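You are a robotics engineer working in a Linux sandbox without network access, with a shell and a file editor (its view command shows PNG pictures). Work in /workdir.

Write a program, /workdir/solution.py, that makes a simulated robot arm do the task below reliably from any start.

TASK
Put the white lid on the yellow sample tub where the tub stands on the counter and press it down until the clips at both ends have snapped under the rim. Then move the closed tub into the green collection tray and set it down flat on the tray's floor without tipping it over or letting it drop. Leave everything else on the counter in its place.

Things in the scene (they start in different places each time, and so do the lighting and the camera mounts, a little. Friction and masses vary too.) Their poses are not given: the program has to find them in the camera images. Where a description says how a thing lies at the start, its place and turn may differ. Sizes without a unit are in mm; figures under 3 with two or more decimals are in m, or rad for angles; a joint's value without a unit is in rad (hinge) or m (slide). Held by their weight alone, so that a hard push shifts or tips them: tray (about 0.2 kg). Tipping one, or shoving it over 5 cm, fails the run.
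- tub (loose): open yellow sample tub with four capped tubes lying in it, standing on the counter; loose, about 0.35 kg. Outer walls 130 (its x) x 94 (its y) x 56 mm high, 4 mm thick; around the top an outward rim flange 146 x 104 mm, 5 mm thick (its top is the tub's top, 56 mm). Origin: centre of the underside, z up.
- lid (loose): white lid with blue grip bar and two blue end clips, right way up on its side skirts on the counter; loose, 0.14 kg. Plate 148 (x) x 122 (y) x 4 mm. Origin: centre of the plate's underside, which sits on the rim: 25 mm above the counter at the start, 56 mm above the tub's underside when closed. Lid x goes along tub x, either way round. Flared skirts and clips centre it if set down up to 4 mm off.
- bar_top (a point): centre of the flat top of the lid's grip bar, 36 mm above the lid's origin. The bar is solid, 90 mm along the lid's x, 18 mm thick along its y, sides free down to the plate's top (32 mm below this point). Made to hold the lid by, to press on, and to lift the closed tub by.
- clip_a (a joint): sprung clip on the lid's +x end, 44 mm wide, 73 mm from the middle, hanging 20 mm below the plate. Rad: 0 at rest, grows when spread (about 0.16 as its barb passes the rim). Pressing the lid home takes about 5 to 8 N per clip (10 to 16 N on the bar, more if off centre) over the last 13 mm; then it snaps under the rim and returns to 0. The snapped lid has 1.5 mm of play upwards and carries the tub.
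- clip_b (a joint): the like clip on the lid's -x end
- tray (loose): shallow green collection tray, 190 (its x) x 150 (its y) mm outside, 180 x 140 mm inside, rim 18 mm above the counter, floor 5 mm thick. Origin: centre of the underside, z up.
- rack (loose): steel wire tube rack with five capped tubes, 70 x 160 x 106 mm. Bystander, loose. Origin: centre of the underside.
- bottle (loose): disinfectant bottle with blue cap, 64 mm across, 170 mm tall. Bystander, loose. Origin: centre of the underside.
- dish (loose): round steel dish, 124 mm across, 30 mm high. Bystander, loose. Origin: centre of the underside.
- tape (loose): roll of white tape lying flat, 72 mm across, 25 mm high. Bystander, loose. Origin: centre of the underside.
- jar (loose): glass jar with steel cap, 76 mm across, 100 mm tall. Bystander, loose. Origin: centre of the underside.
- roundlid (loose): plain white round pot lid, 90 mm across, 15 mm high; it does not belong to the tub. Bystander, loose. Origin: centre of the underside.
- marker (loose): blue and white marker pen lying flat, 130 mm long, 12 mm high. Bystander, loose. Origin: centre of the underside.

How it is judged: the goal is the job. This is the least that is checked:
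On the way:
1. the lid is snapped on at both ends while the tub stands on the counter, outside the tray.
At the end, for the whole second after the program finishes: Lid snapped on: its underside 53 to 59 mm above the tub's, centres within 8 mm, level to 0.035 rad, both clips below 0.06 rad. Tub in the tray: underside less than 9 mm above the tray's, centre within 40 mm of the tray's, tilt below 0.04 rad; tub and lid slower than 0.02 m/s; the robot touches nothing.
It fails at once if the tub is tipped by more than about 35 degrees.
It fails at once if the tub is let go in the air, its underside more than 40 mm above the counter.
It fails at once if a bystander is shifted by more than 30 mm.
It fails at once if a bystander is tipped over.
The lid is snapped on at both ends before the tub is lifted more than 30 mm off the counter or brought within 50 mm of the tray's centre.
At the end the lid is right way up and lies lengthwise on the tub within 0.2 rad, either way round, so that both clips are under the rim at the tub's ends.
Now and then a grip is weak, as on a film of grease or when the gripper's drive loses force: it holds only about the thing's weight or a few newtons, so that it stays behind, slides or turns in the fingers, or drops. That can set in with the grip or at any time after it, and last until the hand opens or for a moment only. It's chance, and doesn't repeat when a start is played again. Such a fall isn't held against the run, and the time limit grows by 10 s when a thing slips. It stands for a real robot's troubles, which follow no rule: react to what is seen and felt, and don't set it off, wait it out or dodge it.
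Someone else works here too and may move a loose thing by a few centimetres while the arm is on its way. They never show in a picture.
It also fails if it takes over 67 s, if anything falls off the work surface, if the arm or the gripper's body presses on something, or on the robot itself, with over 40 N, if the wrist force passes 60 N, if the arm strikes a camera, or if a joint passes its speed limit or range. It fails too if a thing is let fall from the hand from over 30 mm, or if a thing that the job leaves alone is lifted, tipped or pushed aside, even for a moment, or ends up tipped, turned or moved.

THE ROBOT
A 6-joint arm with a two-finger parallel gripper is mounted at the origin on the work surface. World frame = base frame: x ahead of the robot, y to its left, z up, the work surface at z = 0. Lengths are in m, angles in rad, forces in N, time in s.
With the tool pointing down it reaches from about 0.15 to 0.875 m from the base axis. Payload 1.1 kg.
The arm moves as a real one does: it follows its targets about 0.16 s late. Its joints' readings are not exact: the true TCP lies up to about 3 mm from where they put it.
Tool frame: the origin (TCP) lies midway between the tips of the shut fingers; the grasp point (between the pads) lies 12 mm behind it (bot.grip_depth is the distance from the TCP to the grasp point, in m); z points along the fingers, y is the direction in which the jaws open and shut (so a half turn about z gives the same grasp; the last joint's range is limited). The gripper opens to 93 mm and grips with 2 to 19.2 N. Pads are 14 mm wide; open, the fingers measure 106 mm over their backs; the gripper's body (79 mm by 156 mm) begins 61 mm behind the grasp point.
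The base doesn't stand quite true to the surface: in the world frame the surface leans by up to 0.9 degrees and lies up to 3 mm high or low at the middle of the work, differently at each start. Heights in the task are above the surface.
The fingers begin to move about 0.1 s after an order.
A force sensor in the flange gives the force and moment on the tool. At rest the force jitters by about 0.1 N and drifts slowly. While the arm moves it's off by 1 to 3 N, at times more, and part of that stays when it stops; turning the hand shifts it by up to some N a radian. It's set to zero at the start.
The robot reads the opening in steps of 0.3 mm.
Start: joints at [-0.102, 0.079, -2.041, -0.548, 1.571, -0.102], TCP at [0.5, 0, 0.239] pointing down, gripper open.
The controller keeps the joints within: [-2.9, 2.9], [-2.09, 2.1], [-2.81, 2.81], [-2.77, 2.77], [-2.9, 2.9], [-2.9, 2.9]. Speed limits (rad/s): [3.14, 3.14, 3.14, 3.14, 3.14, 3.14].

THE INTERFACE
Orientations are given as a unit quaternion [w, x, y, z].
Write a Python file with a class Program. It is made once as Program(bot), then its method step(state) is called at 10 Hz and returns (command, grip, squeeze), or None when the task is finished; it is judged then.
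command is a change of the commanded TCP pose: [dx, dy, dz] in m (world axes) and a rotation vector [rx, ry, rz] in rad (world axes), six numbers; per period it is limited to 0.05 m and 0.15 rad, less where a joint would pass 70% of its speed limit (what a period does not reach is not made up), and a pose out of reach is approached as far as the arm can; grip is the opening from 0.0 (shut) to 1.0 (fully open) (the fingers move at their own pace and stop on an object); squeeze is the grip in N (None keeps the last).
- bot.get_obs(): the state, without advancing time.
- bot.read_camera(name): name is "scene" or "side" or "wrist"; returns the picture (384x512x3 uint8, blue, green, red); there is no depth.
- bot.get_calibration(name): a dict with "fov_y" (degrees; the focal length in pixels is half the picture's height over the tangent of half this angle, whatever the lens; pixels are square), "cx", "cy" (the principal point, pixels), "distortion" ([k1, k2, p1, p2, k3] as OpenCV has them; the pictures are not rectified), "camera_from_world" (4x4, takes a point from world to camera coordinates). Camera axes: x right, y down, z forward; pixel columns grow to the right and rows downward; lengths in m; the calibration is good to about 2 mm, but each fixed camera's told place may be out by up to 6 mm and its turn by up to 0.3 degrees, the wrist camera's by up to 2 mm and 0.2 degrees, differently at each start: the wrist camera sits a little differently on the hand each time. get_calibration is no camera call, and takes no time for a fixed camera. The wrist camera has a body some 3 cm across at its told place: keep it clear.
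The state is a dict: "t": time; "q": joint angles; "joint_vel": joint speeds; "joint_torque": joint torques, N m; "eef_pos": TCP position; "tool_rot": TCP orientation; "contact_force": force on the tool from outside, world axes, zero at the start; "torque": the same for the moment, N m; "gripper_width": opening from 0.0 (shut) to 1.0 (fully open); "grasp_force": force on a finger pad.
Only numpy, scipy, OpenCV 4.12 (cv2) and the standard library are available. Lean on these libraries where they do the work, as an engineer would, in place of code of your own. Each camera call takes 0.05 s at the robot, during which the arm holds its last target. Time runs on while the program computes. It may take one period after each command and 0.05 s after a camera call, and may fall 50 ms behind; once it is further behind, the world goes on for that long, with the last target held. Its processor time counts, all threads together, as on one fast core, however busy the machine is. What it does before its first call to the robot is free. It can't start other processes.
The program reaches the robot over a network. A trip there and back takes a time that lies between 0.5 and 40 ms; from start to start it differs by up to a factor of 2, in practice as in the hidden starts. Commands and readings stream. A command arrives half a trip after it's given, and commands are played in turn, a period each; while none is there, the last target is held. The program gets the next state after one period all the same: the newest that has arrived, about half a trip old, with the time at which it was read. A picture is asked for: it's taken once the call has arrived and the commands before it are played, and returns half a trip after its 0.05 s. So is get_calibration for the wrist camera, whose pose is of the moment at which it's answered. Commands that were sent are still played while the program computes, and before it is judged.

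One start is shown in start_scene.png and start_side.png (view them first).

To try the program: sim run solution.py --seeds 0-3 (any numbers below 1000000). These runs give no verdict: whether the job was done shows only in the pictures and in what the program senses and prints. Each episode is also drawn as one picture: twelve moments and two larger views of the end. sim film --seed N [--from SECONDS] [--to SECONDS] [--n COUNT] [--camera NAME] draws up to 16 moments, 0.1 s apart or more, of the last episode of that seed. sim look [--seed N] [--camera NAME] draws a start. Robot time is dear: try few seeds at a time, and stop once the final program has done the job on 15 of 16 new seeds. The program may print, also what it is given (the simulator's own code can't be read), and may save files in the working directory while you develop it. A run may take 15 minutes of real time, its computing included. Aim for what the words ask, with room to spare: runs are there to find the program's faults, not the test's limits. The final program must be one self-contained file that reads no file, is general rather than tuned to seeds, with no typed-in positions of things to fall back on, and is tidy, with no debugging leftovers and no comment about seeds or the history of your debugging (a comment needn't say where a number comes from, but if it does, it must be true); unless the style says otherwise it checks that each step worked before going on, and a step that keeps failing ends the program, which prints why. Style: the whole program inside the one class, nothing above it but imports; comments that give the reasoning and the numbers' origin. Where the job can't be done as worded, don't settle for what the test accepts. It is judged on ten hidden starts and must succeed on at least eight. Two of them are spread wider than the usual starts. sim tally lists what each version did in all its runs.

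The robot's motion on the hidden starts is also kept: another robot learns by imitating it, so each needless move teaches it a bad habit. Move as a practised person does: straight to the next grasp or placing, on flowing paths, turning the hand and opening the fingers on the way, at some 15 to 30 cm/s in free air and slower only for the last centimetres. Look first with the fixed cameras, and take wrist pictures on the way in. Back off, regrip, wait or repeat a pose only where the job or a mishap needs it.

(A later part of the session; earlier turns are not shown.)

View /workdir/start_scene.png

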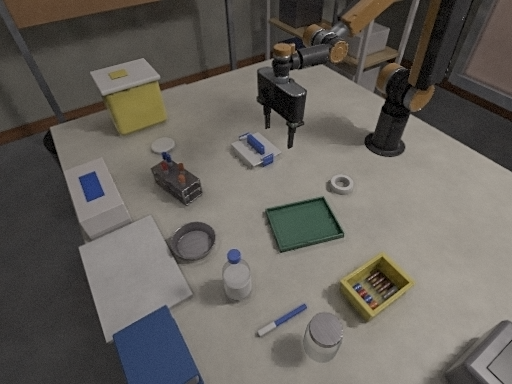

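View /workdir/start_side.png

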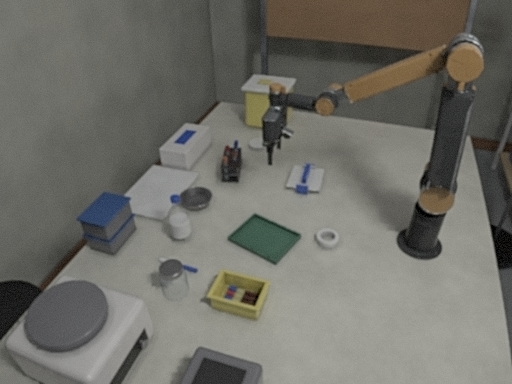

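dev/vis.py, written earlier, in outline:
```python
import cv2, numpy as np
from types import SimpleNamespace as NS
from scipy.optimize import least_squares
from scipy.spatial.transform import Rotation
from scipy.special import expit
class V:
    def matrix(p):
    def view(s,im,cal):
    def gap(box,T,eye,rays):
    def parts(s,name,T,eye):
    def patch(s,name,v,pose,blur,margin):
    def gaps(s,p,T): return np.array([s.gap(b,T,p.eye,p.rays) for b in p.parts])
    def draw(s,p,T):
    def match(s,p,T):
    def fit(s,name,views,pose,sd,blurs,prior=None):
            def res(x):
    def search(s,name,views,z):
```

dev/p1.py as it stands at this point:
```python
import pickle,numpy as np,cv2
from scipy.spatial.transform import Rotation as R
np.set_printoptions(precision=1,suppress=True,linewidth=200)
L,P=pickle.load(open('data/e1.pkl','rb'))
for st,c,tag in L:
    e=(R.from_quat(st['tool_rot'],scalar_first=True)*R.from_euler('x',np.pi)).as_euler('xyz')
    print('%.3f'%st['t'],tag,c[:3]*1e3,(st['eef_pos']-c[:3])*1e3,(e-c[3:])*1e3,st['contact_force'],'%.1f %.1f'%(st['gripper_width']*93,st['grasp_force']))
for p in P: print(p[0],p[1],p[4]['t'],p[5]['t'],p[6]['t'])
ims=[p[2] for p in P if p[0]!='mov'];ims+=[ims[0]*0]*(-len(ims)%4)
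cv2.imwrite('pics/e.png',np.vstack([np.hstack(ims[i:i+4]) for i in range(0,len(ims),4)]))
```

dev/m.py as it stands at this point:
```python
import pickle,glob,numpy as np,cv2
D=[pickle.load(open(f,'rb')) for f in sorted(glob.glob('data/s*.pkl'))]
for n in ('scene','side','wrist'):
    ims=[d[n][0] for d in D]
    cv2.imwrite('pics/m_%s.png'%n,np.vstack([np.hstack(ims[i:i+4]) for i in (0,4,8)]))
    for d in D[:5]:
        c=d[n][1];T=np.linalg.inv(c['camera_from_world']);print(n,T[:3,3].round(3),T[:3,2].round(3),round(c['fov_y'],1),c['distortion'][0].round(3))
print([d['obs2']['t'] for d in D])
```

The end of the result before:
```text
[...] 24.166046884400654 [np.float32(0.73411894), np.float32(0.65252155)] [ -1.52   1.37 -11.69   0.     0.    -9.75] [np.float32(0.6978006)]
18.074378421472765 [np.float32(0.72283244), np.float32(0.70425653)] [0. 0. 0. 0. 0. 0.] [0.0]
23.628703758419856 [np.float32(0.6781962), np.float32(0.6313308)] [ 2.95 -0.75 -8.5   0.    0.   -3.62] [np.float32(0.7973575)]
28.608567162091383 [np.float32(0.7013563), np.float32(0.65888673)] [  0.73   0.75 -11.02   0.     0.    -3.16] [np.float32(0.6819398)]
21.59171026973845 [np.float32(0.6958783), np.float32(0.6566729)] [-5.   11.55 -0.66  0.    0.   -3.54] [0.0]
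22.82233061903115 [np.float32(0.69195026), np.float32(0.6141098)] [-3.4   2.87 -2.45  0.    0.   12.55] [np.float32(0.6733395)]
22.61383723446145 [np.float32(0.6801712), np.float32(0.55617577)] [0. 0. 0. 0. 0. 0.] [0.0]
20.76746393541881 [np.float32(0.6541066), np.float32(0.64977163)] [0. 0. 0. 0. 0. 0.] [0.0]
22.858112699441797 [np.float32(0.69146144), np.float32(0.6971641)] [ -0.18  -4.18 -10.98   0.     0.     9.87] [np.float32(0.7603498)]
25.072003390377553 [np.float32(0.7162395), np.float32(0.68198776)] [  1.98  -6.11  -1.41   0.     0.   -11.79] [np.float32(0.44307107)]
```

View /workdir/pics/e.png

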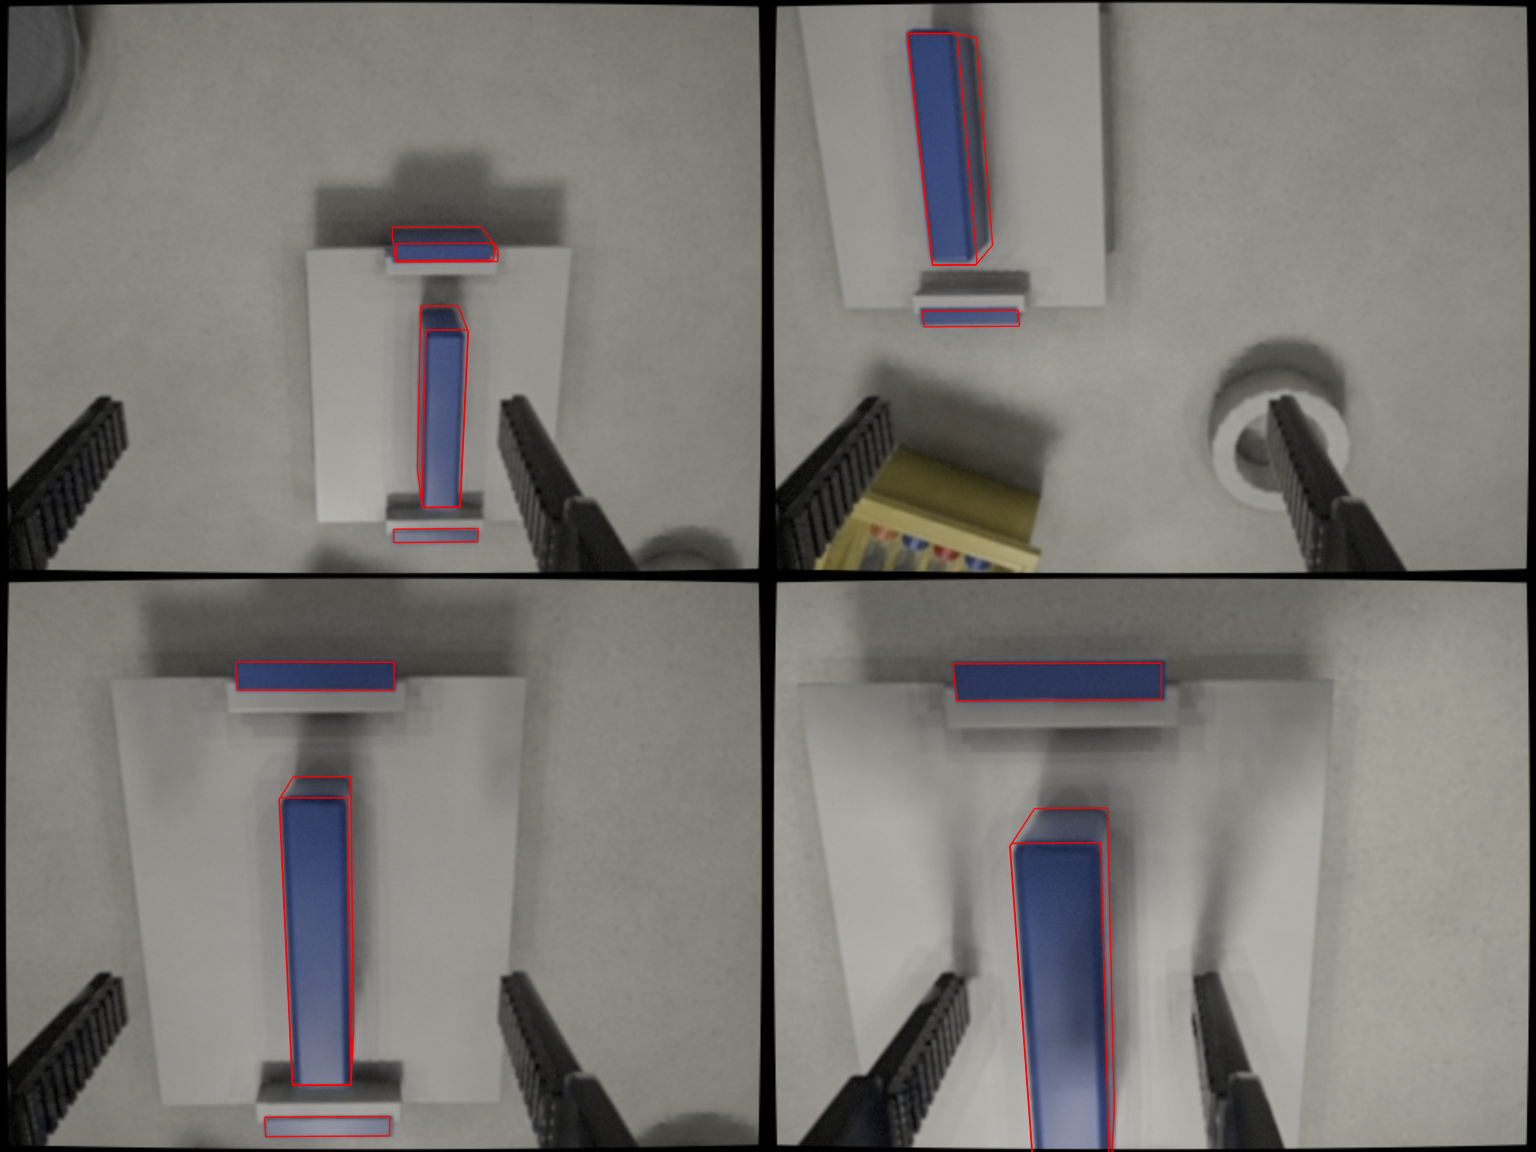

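```bash
cd /workdir; cat > dev/t3.py <<'E'
import sys;sys.path.insert(0,'dev')
from vis import *
import pickle,glob
np.set_printoptions(precision=2,suppress=True,linewidth=170)
L,P=pickle.load(open('data/e1.pkl','rb'));s=V()
D=[pickle.load(open(f,'rb')) for f in sorted(glob.glob('data/s*.pkl'))]
vs=[s.view(p[2],p[3]) for p in P if p[0]=='lid']+[s.view(*D[0]['wrist'])]
def shape(g):
    cx,hx,hy,z,bx,by,lv=g
    V.SHAPES['lid']=('blue',[((0,0,.035),(bx,by,.001),1.),((0,0,.020),(bx,by,.016),lv*100),((cx,0,z),(hx,hy,.0005),1.),((-cx,0,z),(hx,hy,.0005),1.)])
x=np.array([.485,.0155,.026,0,0,-.99,.076,.0025,.022,.02,.045,.009,.0065])
for it in range(3):
    shape(x[6:]);ps=[s.patch('lid',v,x[:6],.001,.012) for v in vs]
    def res(y):
        shape(y[6:]);T=s.matrix(y[:6]);o=[y[3:5]/.005]
        for p in ps: p.parts=s.parts('lid',T,p.eye);o.append(p.w*(s.draw(p,T)-p.seen))
        return np.concatenate(o)
    x=least_squares(res,x,x_scale=.001).x;print(x*1e3)
shape(x[6:])
for v in vs:
    p,e,m=s.fit('lid',[v],x[:6],[.03,.03,.01,0,0,.3],(.003,.001));print((p-x[:6])*1e3,e*1e3,m)
for d in D:
    vs=[s.view(*d[n]) for n in('scene','side')];w=s.view(*d['wrist']);o=s.search('lid',vs,.025)[0]
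    p,e,m=s.fit('lid',[w],o[0],[.03,.03,.01,0,0,.3],(.008,.003,.001))
    print(o[0][2]*1e3,o[2],(p-o[0])*1e3,m)
E
python3 dev/t3.py
```

```text
[ 485.94   15.47   21.54    1.78    0.32 -985.73   75.08    3.73   21.62   19.42   44.64    8.81    4.38]
[ 485.94   15.46   21.58    1.84    0.   -985.54   75.08    3.73   21.55   19.51   44.59    8.81    4.44]
[ 485.95   15.46   21.57    1.94    0.1  -985.5    75.08    3.73   21.55   19.54   44.58    8.81    4.43]
[ 1.61 -0.06  2.29  0.    0.    7.46] [0.38 0.36 0.88 0.   0.   5.49] [np.float32(0.7096933)]
[ 1.02  0.62 -0.99  0.    0.    0.77] [0.25 0.53 1.22 0.   0.   5.76] [np.float32(0.67914504)]
[ 0.06  0.3  -0.02  0.    0.    2.79] [0.15 0.2  0.52 0.   0.   3.82] [np.float32(0.7247296)]
[-0.23  0.05 -0.14  0.    0.    3.12] [0.11 0.15 0.31 0.   0.   2.83] [np.float32(0.7213888)]
[-0.33 -0.38  0.89  0.    0.    0.46] [0.11 0.14 0.7  0.   0.   2.7 ] [np.float32(0.74935806)]
[ 0.94 -0.33 -0.2   0.    0.    8.17] [0.43 0.28 1.25 0.   0.   6.7 ] [np.float32(0.7144171)]
25.164841289615985 [np.float32(0.60770035), np.float32(0.7062551)] [ 3.81 -0.65 -3.73  0.    0.    7.07] [np.float32(0.7143655)]
27.491030711506834 [np.float32(0.6429965), np.float32(0.70524305)] [ -1.94 -15.3    0.07   0.     0.    36.36] [np.float32(0.78644997)]
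22.82517239272681 [np.float32(0.716083), np.float32(0.61330014)] [-1.44 -1.07 -7.35  0.    0.    2.58] [np.float32(0.69857764)]
16.26439186045194 [np.float32(0.72004735), np.float32(0.70978284)] [0. 0. 0. 0. 0. 0.] [0.0]
22.319064840776747 [np.float32(0.6820183), np.float32(0.6288304)] [ 3.31  0.13 -4.9   0.    0.    3.91] [np.float32(0.7977096)]
28.236957656763643 [np.float32(0.666876), np.float32(0.6649898)] [ 0.98 -2.34 -7.85  0.    0.   -2.68] [np.float32(0.67448753)]
21.7689306775214 [np.float32(0.6671912), np.float32(0.6620644)] [-3.31 10.57 -0.63  0.    0.   -9.95] [0.0]
21.81834438381911 [np.float32(0.677456), np.float32(0.6018276)] [ -3.78   2.85  -1.3    0.     0.   -11.86] [np.float32(0.6581855)]
21.369823639663533 [np.float32(0.68690914), np.float32(0.52766216)] [0. 0. 0. 0. 0. 0.] [0.0]
20.14768316902784 [np.float32(0.630292), np.float32(0.66083944)] [0. 0. 0. 0. 0. 0.] [0.0]
21.567289290352466 [np.float32(0.68822014), np.float32(0.6940315)] [ -0.87  -3.23  -7.15   0.     0.   -11.78] [np.float32(0.7516935)]
23.27922090175985 [np.float32(0.7012328), np.float32(0.6907998)] [ 1.13 -5.3  -1.35  0.    0.   -6.83] [np.float32(0.46986693)]
```

```bash
cd /workdir; cat > dev/t4.py <<'E'
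import sys;sys.path.insert(0,'dev')
from vis import *
import pickle,glob
from scipy.ndimage import map_coordinates as mc
np.set_printoptions(precision=2,suppress=True,linewidth=170)
L,P=pickle.load(open('data/e1.pkl','rb'));s=V()
vs=[s.view(p[2],p[3]) for p in P if p[0]=='lid']
def proj(v,T,p):
    c=(p@T[:3,:3].T+T[:3,3]-v.T[:3,3])@v.T[:3,:3];return (c@v.K.T)[:,:2]/c[:,2:]
pts=[];tan=[]
for sg in(-1,1):
    for y in np.r_[-.058:-.03:.003,.031:.059:.003]: pts.append((sg*.074,y,.004));tan.append((0,1e-3,0))
    for x in np.r_[-.07:.07:.005]: pts.append((x,sg*.061,.004));tan.append((1e-3,0,0))
pts=np.array(pts);tan=np.array(tan)
def plate(vs,x):
  for rng in(12,6,4):
    T=s.matrix(x);M=[]
    for v in vs:
        g=cv2.GaussianBlur(v.im.mean(2),(0,0),1);a=proj(v,T,pts);t=proj(v,T,pts+tan)-a;t/=np.linalg.norm(t,axis=1)[:,None];n=t[:,::-1]*[1,-1]
        k=np.arange(-rng,rng+.1,.25);pr=sum(mc(g,np.moveaxis((a+t*j)[:,None]+k[:,None]*n[:,None],2,0)[::-1],order=1) for j in range(-4,5))
        d=abs(pr[:,4:]-pr[:,:-4]);ok=(a>15).all(1)&(a<[497,369]).all(1)&(d.max(1)>12)&(d.max(1)<250)
        M.append((v,ok,a+k[2:-2][d.argmax(1)][:,None]*n,n))
    r=least_squares(lambda y:np.concatenate([y[3:5]/.005]+[((proj(v,s.matrix(y),pts)-q)*n).sum(1)[ok] for v,ok,q,n in M]),x,x_scale=.001,loss='cauchy');x=r.x
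  print(x*1e3,np.median(abs(r.fun)),len(r.fun));return x
x0=np.array([.486,.0155,.024,0,0,-.986])
for v in vs: plate([v],x0)
X=plate(vs,x0)
def shape(g):
    cx,hx,hy,z,bx,by,lv,bz=g
    V.SHAPES['lid']=('blue',[((0,0,bz),(bx,by,.001),1.),((0,0,.020),(bx,by,.016),lv*100),((cx,0,z),(hx,hy,.0005),1.),((-cx,0,z),(hx,hy,.0005),1.)])
x=np.array([.075,.0035,.022,.018,.045,.009,.0045,.034])
for it in range(3):
    shape(x);ps=[s.patch('lid',v,X,.001,.012) for v in vs]
    def res(y):
        shape(y);T=s.matrix(X);o=[]
        for p in ps: p.parts=s.parts('lid',T,p.eye);o.append(p.w*(s.draw(p,T)-p.seen))
        return np.concatenate(o)
    x=least_squares(res,x,x_scale=.001).x;print(x*1e3)
shape(x)
for v in vs:
    p,e,m=s.fit('lid',[v],X,[.03,.03,.01,0,0,.3],(.003,.001));print((p-X)*1e3,e*1e3,m)
E
python3 dev/t4.py
```

```text
[ 486.87   16.63   25.16    5.38   20.64 -982.8 ] 0.2341514989234476 95
[ 486.21   15.13   27.46    2.97    4.82 -984.32] 0.21691022334169302 70
[ 486.44   15.59   25.79    4.62   14.28 -981.65] 0.23294559206295326 100
[ 486.09   15.32   25.61    6.7    15.04 -980.82] 0.23523233518748943 100
[ 486.14   14.91   25.73   -0.06    5.43 -985.6 ] 0.028071454310276852 67
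[ 486.25   15.38   25.79    4.38   17.36 -982.13] 0.5004645336036222 426
[74.55  3.75 21.62 15.53 43.81  8.84  5.11 29.46]
[74.54  3.75 21.62 15.55 43.95  8.86  4.97 29.4 ]
[74.54  3.75 21.62 15.55 43.95  8.86  4.97 29.4 ]
[1.01 0.19 1.39 0.   0.   2.31] [0.39 0.37 0.9  0.   0.   5.54] [np.float32(0.694782)]
[ 0.74  0.73 -0.18  0.    0.    4.05] [0.25 0.51 1.19 0.   0.   5.88] [np.float32(0.66764885)]
[0.01 0.29 0.04 0.   0.   0.66] [0.15 0.2  0.53 0.   0.   3.85] [np.float32(0.72867)]
[-0.27  0.04 -0.35  0.    0.    1.08] [0.11 0.15 0.32 0.   0.   2.82] [np.float32(0.7245904)]
[-0.45 -0.5   1.89  0.    0.   -2.7 ] [0.12 0.14 0.76 0.   0.   2.76] [np.float32(0.73838437)]
```

```bash
cd /workdir; python3 - <<'E'
import pickle,numpy as np
L,P=pickle.load(open('data/e1.pkl','rb'))
for i in (0,17,35,100,125): print(L[i][0]['q'].round(3),L[i][1].round(3),np.arctan2(*L[i][1][1::-1]).round(3))
E
cat > solution.py <<'E'
import itertools
from collections import Counter
from types import SimpleNamespace

import cv2
import numpy as np
from scipy.ndimage import gaussian_filter1d
from scipy.optimize import least_squares
from scipy.spatial.transform import Rotation
from scipy.special import expit


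class Program:
    """Snaps the lid onto the sample tub and sets the closed tub into the tray.

    The grip bar is grasped once: it carries the lid, presses it home and carries the tub.
    Things are found by fitting box models to their colour in the pictures: first in the fixed
    cameras, then in wrist pictures on the way in, which also notice a thing that was moved.

    A pose is [x, y, z, roll, pitch, yaw]. The "hand" frame is the tool frame turned z-up, so
    that a hand pointing down and the lid it holds have the same angles. The job is a generator
    that yields one hand pose per period.
    """

    class Mishap(Exception):
        """A step did not work and is to be tried again."""

    class Stuck(Exception):
        """The job cannot go on."""

    # ---- Models. A box is (centre, half size) in the thing's frame; sizes are the task's.
    # A coloured part has a third entry, the strength of its colour: upright faces show less.
    # The clips' blue tops and the bevelled bar's visible top were measured in wrist pictures.
    COLOUR = {"lid": "blue", "tub": "yellow", "tray": "green", "bottle": "blue"}
    PARTS = {
        "lid": [((0, 0, .033), (.0443, .0089, .001), 1.), ((0, 0, .019), (.0443, .0089, .015), .5),
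                ((.0747, 0, .0165), (.0037, .0217, .0005), 1.),
                ((-.0747, 0, .0165), (.0037, .0217, .0005), 1.)],
        "tub": [((0, 0, .0535), (.073, .052, .0025), 1.), ((0, 0, .028), (.065, .047, .028), .85)],
        "tray": [((0, 0, .009), (.095, .075, .009), 1.)],
        "bottle": [((0, 0, .160), (.014, .014, .010), 1.)],     # only its cap is coloured
    }
    # Area of a colour blob that could be the thing, m^2: from half hidden to seen corner on.
    BLOB_AREA = {"lid": (.0006, .008), "tub": (.002, .03), "tray": (.003, .045),
                 "bottle": (.0003, .0025)}
    # What hides other things: the lid's plate, bar and clips; the gripper's body and the wrist.
    LID_BODY = [((0, 0, .002), (.0745, .0615, .002)), ((0, 0, .020), (.045, .009, .016)),
                ((.072, 0, 0), (.007, .026, .019)), ((-.072, 0, 0), (.007, .026, .019))]
    HAND_BODY = [((0, 0, .115), (.040, .078, .042)), ((0, 0, .21), (.035, .035, .06))]
    CORNERS = np.array(list(itertools.product((-1, 1), repeat=3)))
    GOOD_MATCH = .45        # a thing in plain view scores 0.6 to 0.9, see match()

    # ---- Heights, m.
    LID_ON_COUNTER = .025   # also how far the skirts hang below the plate
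    LID_ON_TUB = .056
    TRAY_FLOOR = .005
    GRASP_HEIGHT = .011     # TCP over the lid's origin: pads fully on the bar, tips 7 mm off the plate
    OVER_BYSTANDERS = .122  # the rack is 106 mm tall, the jar 100; the counter may be 8 mm off level
    OVER_BOTTLE = .190      # the bottle is 170 mm tall
    BOTTLE_BERTH = .145     # its radius, the lid's half diagonal (96 mm) and a margin

    # ---- Motion and grip.
    PERIOD = .1
    CRUISE = .28            # m/s
    TURN_LENGTH = .25       # m of path that a radian counts as: at most 1.1 rad/s
    WRIST_RANGE = 2.7       # the last joint's range is 2.9
    OPEN = .65              # 60 mm: 21 mm to spare on each side of the bar
    SQUEEZE = 19.2          # all there is: friction has to pass on the pressing force
    TRIES = 4               # of each step

    def __init__(self, bot):
        cv2.setNumThreads(1)
        self.bot = bot
        self.state = bot.get_obs()
        self.lens = {name: bot.get_calibration(name) for name in ("scene", "side", "wrist")}
        self.mount = np.linalg.inv(self.lens["wrist"]["camera_from_world"] @ self.hand(self.state))
        self.target = self.pose_of(self.hand(self.state))   # the commanded hand pose
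        self.velocity = np.zeros(6)                         # its last change
        self.opening = 1.
        self.pose = {}          # where each thing is believed to be
        self.held = None        # the lid's pose in the hand while the bar is gripped
        self.closed = False     # the lid is snapped on
        self.upset = False      # the lid was dropped, so it may not lie level
        self.job = self.run()

    def step(self, state):
        self.state = state
        target = next(self.job, None)
        if target is None:
            return None
        turn = Rotation.from_euler("xyz", target[3:]) * Rotation.from_euler("xyz", self.target[3:]).inv()
        self.velocity, self.target = target - self.target, target
        return np.r_[self.velocity[:3], turn.as_rotvec()], self.opening, self.SQUEEZE

    # ------------------------------------------------------------------ the job

    def run(self):
        failures = Counter()
        try:
            self.survey()
            while True:
                try:
                    if self.held is None:
                        stage = "grasping the bar"
                        yield from self.grasp()
                    if not self.closed:
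                        stage = "closing the tub"
                        yield from self.close_tub()
                    stage = "setting the tub into the tray"
                    yield from self.deliver()
                except self.Mishap as why:
                    print(f"{self.state['t']:.1f} s, {stage}: {why}")
                    failures[stage] += 1
                    yield from self.brake()
                    if failures[stage] >= self.TRIES:
                        raise self.Stuck(f"{stage} failed {self.TRIES} times")
                    if self.held is None:
                        yield from self.regain_lid()
                if self.closed and self.held is None and self.tub_in_tray():
                    print("Done: the closed tub stands in the tray.")
                    return
        except self.Stuck as why:
            print(f"Stopped: {why}.")

    def survey(self):
        views = self.fixed_views()
        for name in ("lid", "tub", "tray"):
            if not self.search(name, views, [self.LID_ON_COUNTER if name == "lid" else 0.]):
                raise self.Stuck(f"the {name} is not to be seen")
        self.search("bottle", views, [0.])      # if it is not found, all paths go high

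    def grasp(self):
        """Takes the bar by its middle, and measures how the lid sits in the fingers."""
        self.opening = self.OPEN
        ahead = ["lid", "tray"] if self.closed else ["lid", "tub", "tray"]
        # The last look is taken with the fingertips still 2 cm above the bar.
        yield from self.approach(ahead, self.GRASP_HEIGHT, hang=0., looks=(.15, .085, .045))
        self.opening = 0.
        yield self.target
        self.recheck(ahead[1])      # while the fingers close
        for _ in range(10):
            before = self.width()
            yield self.target
            if before < .03 and abs(self.width() - before) < .001:
                break
        self.held = np.array([0, 0, -self.GRASP_HEIGHT, 0, 0, 0.])
        # The bar is 18 mm thick. Held off centre, it would be pressed and carried lopsided.
        if not (.014 < self.width() < .023 and self.measure_grip(self.view("wrist"))
                and abs(self.held[0]) < .008):
            self.held = None
            raise self.Mishap("the bar is not squarely between the fingers")

    def close_tub(self):
        """Brings the lid over the tub, presses it home and checks that it lies down on the rim."""
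        seat = self.lid_from_seat()
        if np.hypot(*seat[:2]) > .004 or abs(seat[5]) > .05 or seat[2] > .018:
            # The lid hides what is straight below it. Coming in 18 mm short of the tub leaves
            # the tub's far end and both its corners in the wrist camera's view. The approach
            # ends 5 mm before the clips meet the rim.
            yield from self.approach(["tub", "tray"], self.LID_ON_TUB + .018,
                                     hang=self.LID_ON_COUNTER, looks=(.062, .030), lead=-.018)
        rest = self.force()
        # The clips take 10 to 16 N, more if off centre: the second push is for that case.
        for push in (21., 32.):
            while (load := self.force() - rest) < push:
                gap = self.lid_from_seat()[2]
                if gap > .017 and load > 9.:
                    raise self.Mishap("the lid has landed on top of the rim")
                if gap < -.030:     # further than the fingers can slide down the bar
                    raise self.Mishap("there is no tub under the lid")
                # The arm yields by about 1 mm per 5 N, and lags: make up half the shortfall.
                yield from self.lower(np.clip((push - load) * .0001, .0005, .002))
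            self.check_grip(self.view("wrist"))
            seat = self.lid_from_seat()
            # One clip still up would tilt the lid by 0.09 rad, both would leave it 13 mm high.
            if abs(seat[2]) < .006 and abs(seat[4]) < .06 and np.hypot(*seat[:2]) < .010:
                break
        else:
            raise self.Mishap("the lid does not go home")
        self.closed = True
        if not -.020 < self.held[2] < -.002 or abs(self.held[4]) > .08:
            self.held = None
            raise self.Mishap("the bar has shifted in the fingers")
        self.recheck("tray")

    def deliver(self):
        """Sets the closed tub down in the tray, lets go and lifts the fingers clear."""
        # The tray is longer than the lid, so its end is best seen from a little beyond it.
        yield from self.approach(["tray"], self.LID_ON_TUB + self.TRAY_FLOOR + .009,
                                 hang=self.LID_ON_TUB, looks=(.085, .030), lead=.008)
        rest = self.force()
        for _ in range(20):
            if self.force() - rest > 5.:    # the floor has taken the weight of tub and lid
                break
            yield from self.lower(.002)
        else:
            raise self.Mishap("the tub meets no floor")
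        view = self.view("wrist")
        self.check_grip(view)
        self.refine("tray", view)
        if not self.tub_in_tray():
            raise self.Mishap("the tub has come down on the tray's rim")
        yield from self.let_go()
        view = self.view("wrist")
        if not self.refine("lid", view):
            self.find_lid()
        self.refine("tray", view)
        if not self.tub_in_tray():
            raise self.Mishap("the tub does not stand inside the tray")

    def let_go(self):
        """Opens the hand and rises until the fingertips are well clear of the bar."""
        self.held, self.opening = None, self.OPEN
        for _ in range(8):
            yield self.target
            if self.width() > .026:
                break
        height = min(self.pose["lid"][2], .08) + .085
        if self.target[2] < height:
            yield from self.glide([np.r_[self.target[:2], height, 0, 0, self.target[5]]])
        yield self.target

    def regain_lid(self):
        """After a miss or a drop: gets the empty hand out of the way and finds the lid again."""
        self.upset = True
        yield from self.let_go()
        if not self.refine("lid", self.view("wrist")):
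            self.find_lid()
        if self.closed:
            self.recheck("tray")

    def find_lid(self):
        heights = [self.LID_ON_TUB] if self.closed else [self.LID_ON_COUNTER, self.LID_ON_TUB]
        if not self.search("lid", self.fixed_views(), heights, height_doubt=.015):
            raise self.Stuck("the lid is not to be seen right way up")

    def lid_from_seat(self):
        """The lid's pose relative to where it sits when closed."""
        seat = self.pose_of(np.linalg.inv(self.matrix(self.pose["tub"])) @ self.lid_frame(self.state))
        seat[2] -= self.LID_ON_TUB
        seat[5] = self.half_turns_off(seat[5])
        return seat

    def tub_in_tray(self):
        """Whether the foot of the tub under the lid is within the tray's 180 x 140 mm floor."""
        foot = self.CORNERS * (.065, .047, 0) - (0, 0, self.LID_ON_TUB)
        foot = self.apply(np.linalg.inv(self.matrix(self.pose["tray"])) @ self.lid_frame(self.state), foot)
        return bool((abs(foot[:, :2]) < (.088, .068)).all() and foot[:, 2].mean() < .025)

    # ------------------------------------------------------------------ touch

    def width(self):
        return self.state["gripper_width"] * .093

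    def force(self):
        """Upward force on the tool. It drifts, so only changes over a short time are used."""
        return self.state["contact_force"][2]

    def check_grip(self, view=None):
        """The fingers shut when the bar has slid out; a wrist picture shows lesser slips."""
        if self.held is None:
            return
        if self.width() < .012:
            self.pose["lid"], self.held = self.pose_of(self.lid_frame(self.state)), None
            raise self.Mishap("the bar has slipped out of the fingers")
        if view is not None:
            self.measure_grip(view)

    # ------------------------------------------------------------------ motion

    def approach(self, names, height, hang, looks, lead=0.):
        """Moves the lid, or the empty hand, to `height` above the origin of names[0].

        The path goes up, across and down in one sweep. `names` lists the things still to be
        visited, `hang` is how far the load reaches below the lid's origin, `looks` are the
        distances from the end at which wrist pictures correct the aim, and `lead` shifts the
        top of the descent along the hand's x. The last look has to confirm the aim.
        """
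        name = names[0]
        yaw = self.choose_yaw(names)

        def goal():
            pose = self.pose[name].copy()
            turned = yaw + self.half_turns_off(pose[5] - yaw)
            pose[3:5] *= np.cos(turned - pose[5])   # a half turn reverses roll and pitch
            pose[5] = turned
            frame = self.matrix(pose) @ self.matrix([0, 0, height, 0, 0, 0])
            if self.held is not None:
                frame = frame @ np.linalg.inv(self.matrix(self.held))
            return self.pose_of(frame, near=yaw)

        def look(last):
            """Returns whether the aim holds, so that the hand can go on without stopping."""
            before = goal()
            view = self.view("wrist")
            self.check_grip(view)
            seen = self.refine(name, view)
            if last and not seen:
                self.find_lid() if name == "lid" else self.recheck(name)
            return seen and self.span(goal() - before) < .010

        start, end = self.target, goal()
        top = end[2] + looks[-1] + .025
        if np.hypot(*(end - start)[:2]) > .05:
            below = 0. if self.held is None else hang - self.held[2]
            top = max(top, self.clearance(start, end) + below)
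        above = end + [lead * np.cos(end[5]), lead * np.sin(end[5]), top - end[2], 0, 0, 0]
        points = [above, end + [0, 0, .007, 0, 0, 0], end]
        if start[2] < top:
            points.insert(0, np.r_[start[:2], top, start[3:]])
        yield from self.glide(points, lambda: goal() - end, looks, look,
                              weigh=self.closed and self.held is not None)

    def clearance(self, start, end):
        """The height that clears the bystanders on the straight line between two places."""
        if "bottle" in self.pose:
            line = np.linspace(start[:2], end[:2], 50)
            if np.linalg.norm(line - self.pose["bottle"][:2], axis=1).min() > self.BOTTLE_BERTH:
                return self.OVER_BYSTANDERS
        return self.OVER_BOTTLE

    def choose_yaw(self, names):
        """Each thing can be met either way round. Returns the hand's yaw at the first of them,
        such that the whole tour takes the least turning that the last joint allows."""
        places = np.array([self.pose[name] for name in names])
        # With the hand pointing down, the last joint is the first joint less the hand's yaw.
        here = self.state["eef_pos"]
        base = self.state["q"][0] + np.arctan2(places[:, 1], places[:, 0]) - np.arctan2(here[1], here[0])

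        def cost(yaws):
            total = abs(np.diff(np.r_[self.target[5], yaws])).sum()
            total += 100 * (abs(base - yaws) > self.WRIST_RANGE).sum()
            if "bottle" in self.pose:   # the only thing tall enough to touch the wrist camera
                camera = places[:, :2] + self.mount[0, 3] * np.c_[np.cos(yaws), np.sin(yaws)]
                total += 10 * (np.linalg.norm(camera - self.pose["bottle"][:2], axis=1) < .085).sum()
            return total

        nearest = self.half_turns_off(places[:, 5])
        tours = itertools.product((-np.pi, 0, np.pi), repeat=len(names))
        return min((nearest + tour for tour in tours), key=cost)[0]

    def plan(self, points):
        """A path through the points with rounded corners: lengths, poses and speed limits."""
        points = np.array([self.target, *points])
        knots = np.r_[0, np.cumsum(self.span(np.diff(points, axis=0)) + 1e-6)]
        along = np.linspace(0, knots[-1], int(knots[-1] / .002) + 3)
        path = np.column_stack([np.interp(along, knots, column) for column in points.T])
        # Smoothing over 25 mm cuts a corner by 1 cm. Mirroring keeps the ends where they are.
        pad = 60
        path = np.pad(path, ((pad, pad), (0, 0)), "reflect", reflect_type="odd")
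        path = gaussian_filter1d(path, 12.5, axis=0)[pad:-pad]
        along = np.r_[0, np.cumsum(self.span(np.diff(path, axis=0)) + 1e-9)]
        bend = np.linalg.norm(np.gradient(np.gradient(path[:, :3], along, axis=0), along, axis=0), axis=1)
        # At most 1.5 m/s^2 sideways, and 0.9 rad/s about the base, which the last joint has to
        # undo on top of the hand's own turn. Braking is at 0.25 m/s^2, down to 2 cm/s.
        limit = np.minimum(np.sqrt(1.5 / (bend + 1e-6)), .9 * np.hypot(path[:, 0], path[:, 1]))
        limit = np.r_[np.minimum(limit, self.CRUISE)[:-1], .02]
        reach = np.minimum.accumulate((limit ** 2 + .5 * along)[::-1])[::-1]
        return along, path, np.sqrt(reach - .5 * along)

    def glide(self, points, correction=lambda: np.zeros(6), looks=(), look=None, weigh=False):
        """Follows the path through the points, blending in `correction` as the looks change it."""
        along, path, limit = self.plan(points)
        looks, doubts = list(looks), 0
        done, speed, shift = 0., 0., np.zeros(6)
        start, forces, waiting = self.target, [], False
        while done < along[-1]:
            lag = correction() - shift
            if looks and along[-1] - done <= looks[0] + speed * self.PERIOD / 2 and (
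                    not waiting or self.span(lag) < .002):
                last = len(looks) == 1
                waiting = not look(last) and last
                doubts += waiting
                if doubts > 4:
                    raise self.Mishap("the wrist camera does not confirm the aim")
                if not waiting:
                    looks.pop(0)
                lag = correction() - shift
            speed = 0. if waiting else min(speed + .09, np.interp(done + speed * self.PERIOD / 2, along, limit))
            done = min(done + speed * self.PERIOD, along[-1])
            shift = shift + lag * min(.6, .012 / (self.span(lag) + 1e-9))
            yield np.array([np.interp(done, along, column) for column in path.T]) + shift
            self.check_grip()
            # The sensor is off by up to 3 N in motion; a jump of 9 N on the way down is a touch.
            forces = [*forces[-4:], self.force()] if self.velocity[2] < 0 else []
            if forces and forces[-1] - min(forces) > 9.:
                raise self.Mishap("something is in the way")
            if weigh and self.target[2] > start[2] + .075:
                weigh = False
                self.check_tub_lifted()

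    def lower(self, distance):
        yield self.target - [0, 0, distance, 0, 0, 0]
        self.check_grip()

    def brake(self):
        """Comes to rest, without going any further down."""
        while self.span(self.velocity) > .004:
            step = self.velocity * .4
            step[2] = max(step[2], 0.)
            yield self.target + step

    # ------------------------------------------------------------------ seeing

    def view(self, camera):
        """Takes a picture: its pinhole camera, its three colour maps and the hand at that time."""
        before = self.bot.get_obs()
        image = self.bot.read_camera(camera)
        self.state = after = self.bot.get_obs()
        # The picture is from the start of the call's 0.05 s, and the arm moves on meanwhile.
        share = np.clip(1 - .05 / max(after["t"] - before["t"], .05), 0, 1)
        first = self.pose_of(self.hand(before))
        hand = self.matrix(first + share * (self.pose_of(self.hand(after), near=first[5]) - first))
        lens = self.lens[camera]
        focal = image.shape[0] / 2 / np.tan(np.radians(lens["fov_y"]) / 2)
        inner = np.array([[focal, 0, lens["cx"]], [0, focal, lens["cy"]], [0, 0, 1]])
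        image = cv2.undistort(image, inner, lens["distortion"]).astype(np.float32)
        # The brightest third of any picture is counter or lid: that is taken as white.
        sample = image[::8, ::8].reshape(-1, 3)
        light = sample.min(axis=1)
        b, g, r = cv2.split(image / np.median(sample[light >= np.percentile(light, 65)], axis=0))
        # Green is taken relative to the brightness, since the tray's walls are nearly black.
        colours = {"blue": b - np.maximum(r, g), "yellow": np.minimum(r, g) - b,
                   "green": 1.5 * (g - np.maximum(r, (r + b) / 2)) / (g + .15)}
        fingers = [((0, side * (self.width() / 2 + .006), .038), (.010, .008, .039)) for side in (-1, 1)]
        if camera == "wrist":
            frame, cover = hand @ self.mount, fingers
        else:
            frame, cover = np.linalg.inv(lens["camera_from_world"]), fingers + self.HAND_BODY
        return SimpleNamespace(inner=inner, frame=frame, colours=colours, hand=hand, cover=cover)

    def fixed_views(self):
        return [self.view("scene"), self.view("side")]

    def search(self, name, views, heights, height_doubt=.005):
        """Looks for a thing anywhere within reach. Every blob of its colour and size is tried at
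        eight turns, and the best guesses are fitted to both pictures."""
        middle = np.mean([part[0][2] for part in self.PARTS[name]])
        smallest, largest = self.BLOB_AREA[name]
        guesses = []
        for view, height in itertools.product(views, heights):
            mask = (view.colours[self.COLOUR[name]] > .09).astype(np.uint8)
            _, _, stats, centres = cv2.connectedComponentsWithStats(mask)
            rays = np.c_[centres, np.ones(len(centres))] @ (view.frame[:3, :3] @ np.linalg.inv(view.inner)).T
            depths = (height + middle - view.frame[2, 3]) / rays[:, 2]
            areas = stats[:, cv2.CC_STAT_AREA] * (depths / view.inner[0, 0]) ** 2
            for x, y, _ in (view.frame[:3, 3] + depths[:, None] * rays)[
                    (depths > 0) & (areas > smallest) & (areas < largest)]:
                if x > 0 and .15 < np.hypot(x, y) < .9:
                    patches = [self.patch(name, v, [x, y, height, 0, 0, 0], .004, .07) for v in views]
                    poses = [np.array([x, y, height, 0, 0, turn]) for turn in np.arange(8) * np.pi / 8]
                    guesses.append(max(((sum(self.match(p, pose) for p in patches), pose) for pose in poses),
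                                       key=lambda guess: guess[0]))
        guesses.sort(key=lambda guess: -guess[0])
        doubt = [.03, .03, height_doubt, 0, 0, .5]
        fits = [self.fit(name, views, pose, doubt, (.008, .002))
                for score, pose in guesses[:3] if score > .6 * guesses[0][0]]
        best = max(fits, key=lambda fit: fit.match, default=None)
        # The pen, the nearest look-alike, reaches about 0.65 over the two views.
        if best is None or best.match < .75:
            return False
        self.pose[name] = best.pose
        return True

    def recheck(self, name):
        """Looks again with the fixed cameras, in case someone has moved the thing."""
        self.search(name, self.fixed_views(), [0.])

    def refine(self, name, view):
        """Corrects a thing's pose from a wrist picture. Returns whether that pinned it down."""
        tilt = .15 if name == "lid" and self.upset else 0.
        doubt = [.02, .02, .015 if tilt else .004, tilt, tilt, .2]
        fit = self.fit(name, [view], self.pose[name], doubt, (.008, .003, .001))
        if fit.match < self.GOOD_MATCH or fit.error[:2].max() > .0025 or fit.error[5] > .03:
            return False
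        self.pose[name] = fit.pose
        return True

    def measure_grip(self, view):
        """Fits the lid in the hand's frame. It can slide and swing between the pads, but hardly
        leave their plane. Lid and tub are measured by one camera, so its mounting error cancels."""
        local = SimpleNamespace(**{**vars(view), "frame": self.mount, "hand": np.eye(4)})
        fit = self.fit("lid", [local], self.held, [.015, .002, .008, 0, .04, .005], (.006, .002, .001))
        if fit.match < self.GOOD_MATCH:
            return False
        self.held = fit.pose
        self.pose["lid"] = self.pose_of(view.hand @ self.matrix(self.held))
        return True

    def check_tub_lifted(self):
        """The proof that the clips hold: the tub has left its place and hangs under the lid."""
        view = self.view("scene")
        hanging = self.pose_of(view.hand @ self.matrix(self.held) @ self.matrix([0, 0, -self.LID_ON_TUB, 0, 0, 0]))
        up, down = (self.match(self.patch("tub", view, pose, .002, .022), pose)
                    for pose in (hanging, self.pose["tub"]))
        if down > max(up, self.GOOD_MATCH):
            self.closed = False
            raise self.Mishap("the tub did not come up with the lid")

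    def fit(self, name, views, guess, doubt, blurs):
        """Least-squares fit of the model's soft silhouette to the colour maps, from coarse to fine.
        `doubt` is the guess's standard deviation, 0 for what is known."""
        guess, doubt = np.array(guess, float), np.array(doubt)
        axes = np.diag(doubt)[doubt > 0]
        x = np.zeros(len(axes))

        def residuals(x):
            frame = self.matrix(guess + x @ axes)
            terms = [x]
            for p in patches:
                drawn = (p.strengths * expit(-1.7 * self.gaps(p.parts, frame, p.eye, p.rays) / p.soft)).max(axis=0)
                terms.append(p.weight * (drawn - p.seen))
            return np.concatenate(terms)

        for blur in blurs:
            pose = guess + x @ axes
            patches = [p for view in views if (p := self.patch(name, view, pose, blur, 3 * blur + .008))]
            for p in patches:   # only pixels near an outline tell anything
                near = abs(self.gaps(p.parts, self.matrix(pose), p.eye, p.rays)).min(axis=0) < 3.5 * p.soft
                p.rays, p.seen = p.rays[:, near], p.seen[near]
            result = least_squares(residuals, x, method="lm", ftol=3e-3, max_nfev=8 * (len(x) + 1))
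            x = result.x
        pose = guess + x @ axes
        return SimpleNamespace(
            pose=pose, error=np.sqrt(np.diag(np.linalg.inv(result.jac.T @ result.jac))) @ axes,
            match=sum(self.match(self.patch(name, view, pose, .002, .022), pose) for view in views))

    def match(self, patch, pose):
        """How much more of the colour there is inside the model than in a band around it."""
        if patch is None:
            return 0.
        gap = self.gaps(patch.parts, self.matrix(pose), patch.eye, patch.rays).min(axis=0)
        inside, around = patch.seen[gap < 0], patch.seen[(gap > .006) & (gap < .022)]
        return inside.mean() - around.mean() if min(inside.size, around.size) > 3 else 0.

    def patch(self, name, view, pose, blur, margin):
        """The viewing rays within `margin` of a thing and the colour on each, blurred by `blur`
        (both in m), leaving out those that the hand or the lid may block."""
        frame, eye, parts = self.matrix(pose), view.frame[:3, 3], list(self.PARTS[name])
        if name == "lid":   # a clip's outer face shows only from well beyond that end
            x, _, z = self.apply(np.linalg.inv(frame), eye)
            if abs(x) - .078 > .25 * z:
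                parts.append(((np.sign(x) * .0747, 0, -.002), (.0037, .0217, .018), .65))
        corners = np.vstack([np.add(part[0], self.CORNERS * part[1]) for part in parts])
        corners = self.apply(np.linalg.inv(view.frame) @ frame, corners)
        if corners[:, 2].min() < .02:
            return None
        scale = view.inner[0, 0] / corners[:, 2].mean()     # pixels per m
        pixels = (corners @ view.inner.T)[:, :2] / corners[:, 2:]
        colour = view.colours[self.COLOUR[name]]
        border = 7      # rectifying leaves a black seam
        low = np.maximum(pixels.min(axis=0) - margin * scale, border).astype(int)
        high = np.minimum(pixels.max(axis=0) + margin * scale, np.array(colour.shape[::-1]) - border).astype(int)
        if (high - low).min() < 6:
            return None
        seen = colour[low[1]:high[1], low[0]:high[0]]
        # Scaled to the thing's own strength of colour, an outline is at one half in any light.
        tinted = seen[seen > .06]
        full = max(np.percentile(tinted, 75) if tinted.size > 10 else 0., .12)
        soft = np.hypot(blur * scale, 1.8)      # the cameras themselves smear colour by 2 pixels
        stride = int(round(1.2 * soft))
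        seen = cv2.GaussianBlur(np.clip(seen / full, 0, 1), (0, 0), blur * scale)[::stride, ::stride].ravel()
        u, v = np.meshgrid(np.arange(low[0], high[0], stride), np.arange(low[1], high[1], stride))
        rays = view.frame[:3, :3] @ np.linalg.inv(view.inner) @ np.stack([u.ravel(), v.ravel(), np.ones(u.size)])
        free = self.gaps(view.cover, view.hand, eye, rays).min(axis=0)
        if name != "lid":
            lid = self.matrix(self.pose["lid"]) if self.held is None else view.hand @ self.matrix(self.held)
            free = np.minimum(free, self.gaps(self.LID_BODY, lid, eye, rays).min(axis=0))
            if name == "tray" and self.closed:
                tub = lid @ self.matrix([0, 0, -self.LID_ON_TUB, 0, 0, 0])
                free = np.minimum(free, self.gaps(self.PARTS["tub"], tub, eye, rays).min(axis=0))
        free = free > soft / scale
        # The weight makes 50 pixels of outline count as one measurement good to 0.7 pixels.
        return SimpleNamespace(eye=eye, rays=rays[:, free], seen=seen[free], soft=soft / scale, parts=parts,
                               strengths=np.array([[part[2]] for part in parts]),
                               weight=stride * np.sqrt(.14 * soft))

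    @staticmethod
    def gaps(boxes, frame, eye, rays):
        """By how much each ray misses each box, in m; negative for a hit. This is the
        separating-axis test: the line is compared with the box along each of the box's axes."""
        j, k = [1, 2, 0], [2, 0, 1]
        along = frame[:3, :3].T @ rays
        length = np.sqrt(along[j] ** 2 + along[k] ** 2 + 1e-12)
        a, b = along[j] / length, along[k] / length
        origin = ((eye - frame[:3, 3]) @ frame[:3, :3] - [box[0] for box in boxes])[:, :, None]
        half = np.array([box[1] for box in boxes])[:, :, None]
        return (abs(origin[:, j] * b - origin[:, k] * a) - half[:, j] * abs(b) - half[:, k] * abs(a)).max(axis=1)

    # ------------------------------------------------------------------ geometry

    def hand(self, state):
        frame = np.eye(4)
        frame[:3, :3] = Rotation.from_quat(state["tool_rot"], scalar_first=True).as_matrix() * (1, -1, -1)
        frame[:3, 3] = state["eef_pos"]
        return frame

    def lid_frame(self, state):
        return self.matrix(self.pose["lid"]) if self.held is None else self.hand(state) @ self.matrix(self.held)

    def span(self, change):
        """The length of a change of pose: the longer of its shift and its turn."""
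        return np.maximum(np.linalg.norm(change[..., :3], axis=-1),
                          self.TURN_LENGTH * np.linalg.norm(change[..., 3:], axis=-1))

    @staticmethod
    def matrix(pose):
        frame = np.eye(4)
        frame[:3, :3] = Rotation.from_euler("xyz", pose[3:]).as_matrix()
        frame[:3, 3] = pose[:3]
        return frame

    @staticmethod
    def pose_of(frame, near=0.):
        """The pose of a frame, with its yaw within half a turn of `near`."""
        pose = np.r_[frame[:3, 3], Rotation.from_matrix(frame[:3, :3]).as_euler("xyz")]
        pose[5] = near + (pose[5] - near + np.pi) % (2 * np.pi) - np.pi
        return pose

    @staticmethod
    def apply(frame, points):
        return points @ frame[:3, :3].T + frame[:3, 3]

    @staticmethod
    def half_turns_off(angle):
        """Lid, tub and tray look the same after a half turn."""
        return (angle + np.pi / 2) % np.pi - np.pi / 2
E
cat > dev/wrap.py <<'E'

import pickle,os,time
_P=Program
class _Bot:
    def __init__(s,b): s.b=b;s.pics=[]
    def __getattr__(s,n): return getattr(s.b,n)
    def read_camera(s,n):
        s.im=s.b.read_camera(n);return s.im
class Program(_P):
    def __init__(s,bot):
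        s.log=[];s.pics=[];s.fits=[]
        super().__init__(_Bot(bot))
    def view(s,c):
        v=super().view(c);v.idx=len(s.pics);s.pics.append((c,s.state['t'],s.bot.im,v.hand,v.frame,v.inner,s.lens[c]['distortion'],v.cover));return v
    def fit(s,name,views,guess,doubt,blurs):
        f=super().fit(name,views,guess,doubt,blurs)
        s.fits.append((s.state['t'],name,[v.idx for v in views],[v.frame for v in views],np.array(guess),f.pose,f.error,f.match,dict(s.pose),s.held,s.closed));return f
    def lid_from_seat(s):
        r=super().lid_from_seat();s.seat=r;return r
    def step(s,st):
        r=super().step(st);s.log.append((dict(st),s.target.copy(),s.opening,getattr(s,'seat',None)));s.seat=None
        if r is None or st['t']>64:
            n='%.0f_%.0f'%tuple(s.fits[0][5][:2]*1e3);pickle.dump((s.log,s.pics,s.fits),open('/workdir/data/r_%s.pkl'%n,'wb'))
            if r is None: print('log',n)
        return r
E
cat > dev/run.sh <<'E'
cd /workdir; cat solution.py dev/wrap.py $2 > dev/d.py; sim run dev/d.py --seeds $1
E
cat > dev/show.py <<'E'
import sys,pickle,numpy as np,cv2
sys.path.insert(0,'/workdir');from solution import Program as P
np.set_printoptions(precision=1,suppress=True,linewidth=220)
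L,pics,fits=pickle.load(open('/workdir/data/r_%s.pkl'%sys.argv[1],'rb'));mode=sys.argv[2] if len(sys.argv)>2 else 'f'
t0,t1=(float(sys.argv[3]),float(sys.argv[4])) if len(sys.argv)>4 else (0,99)
ev=[]
if 's' in mode:
  for st,c,o,seat in L: ev.append((st['t'],'%.2f cmd %s act %s v %.0f Fz %.1f w %.1f g %.1f q6 %.2f %s'%(st['t'],c*1e3,st['eef_pos']*1e3,0,st['contact_force'][2],st['gripper_width']*93,st['grasp_force'],st['q'][5],'' if seat is None else seat*1e3)))
for t,n,idx,fr,g,p,e,m,*_ in fits: ev.append((t,'%.2f   FIT %s %s pose %s d %s err %s m %.2f'%(t,n,[pics[i][0] for i in idx],p*1e3,(p-g)*1e3,e*1e3,m)))
for t,l in sorted(ev,key=lambda a:a[0]):
    if t0<=t<=t1:print(l)
ims=[cv2.undistort(p[2],p[5],p[6]) for p in pics]
for t,n,idx,fr,g,p,e,m,*_ in fits:
    for i,F in zip(idx,fr):
        for b in P.PARTS[n]:
            c=P.apply(np.linalg.inv(F)@P.matrix(p),np.add(b[0],P.CORNERS*b[1]))
            if c[:,2].min()>.02:
                uv=(c@pics[i][5].T)[:,:2]/c[:,2:];cv2.polylines(ims[i],[cv2.convexHull((uv*16).astype(np.int32))],True,(0,0,255),1,cv2.LINE_AA,4)
for im,p in zip(ims,pics): cv2.putText(im,'%.2f'%p[1],(5,375),0,.7,(0,255,255),2)
ims=[im for im,p in zip(ims,pics) if t0<=p[1]<=t1][:20];ims+=[ims[0]*0]*(-len(ims)%4)
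cv2.imwrite('/workdir/pics/e.png',np.vstack([np.hstack(ims[i:i+4]) for i in range(0,len(ims),4)]))
E
bash dev/run.sh 0-0
```

```text
[-0.102  0.079 -2.042 -0.548  1.571 -0.102] [0.499 0.    0.238 0.    0.    0.   ] 0.0
[-0.117  0.332 -1.944 -0.705  1.571  0.872] [ 0.563 -0.015  0.17   0.     0.    -0.989] -0.027
[-0.065  0.037 -2.346 -0.816  1.571  0.923] [ 0.455  0.019  0.144  0.     0.    -0.989] 0.042
[ 0.417  0.105 -2.238 -0.775  1.571  1.756] [ 0.389  0.252  0.17   0.     0.    -1.37 ] 0.574
[ 0.459  0.231 -2.274 -0.935  1.571  1.845] [ 0.391  0.243  0.114  0.     0.    -1.391] 0.557
seed 0: ran (15.57 s, 0.82 s of it while the program computed)
  peaks (forces smoothed over 0.04 s; joint_speed as a share of its limit): {'wrist_N': 33.54, 'joint_speed': 0.37}
  printed:
    7.4 s, closing the tub: the lid does not go home
    10.2 s, closing the tub: the wrist camera does not confirm the aim
    12.2 s, closing the tub: the wrist camera does not confirm the aim
    14.2 s, closing the tub: the wrist camera does not confirm the aim
    Stopped: closing the tub failed 4 times.
    log 483_15
seed 0 drawn, picture: /workdir/pics/film_14_0.png
1 run
```

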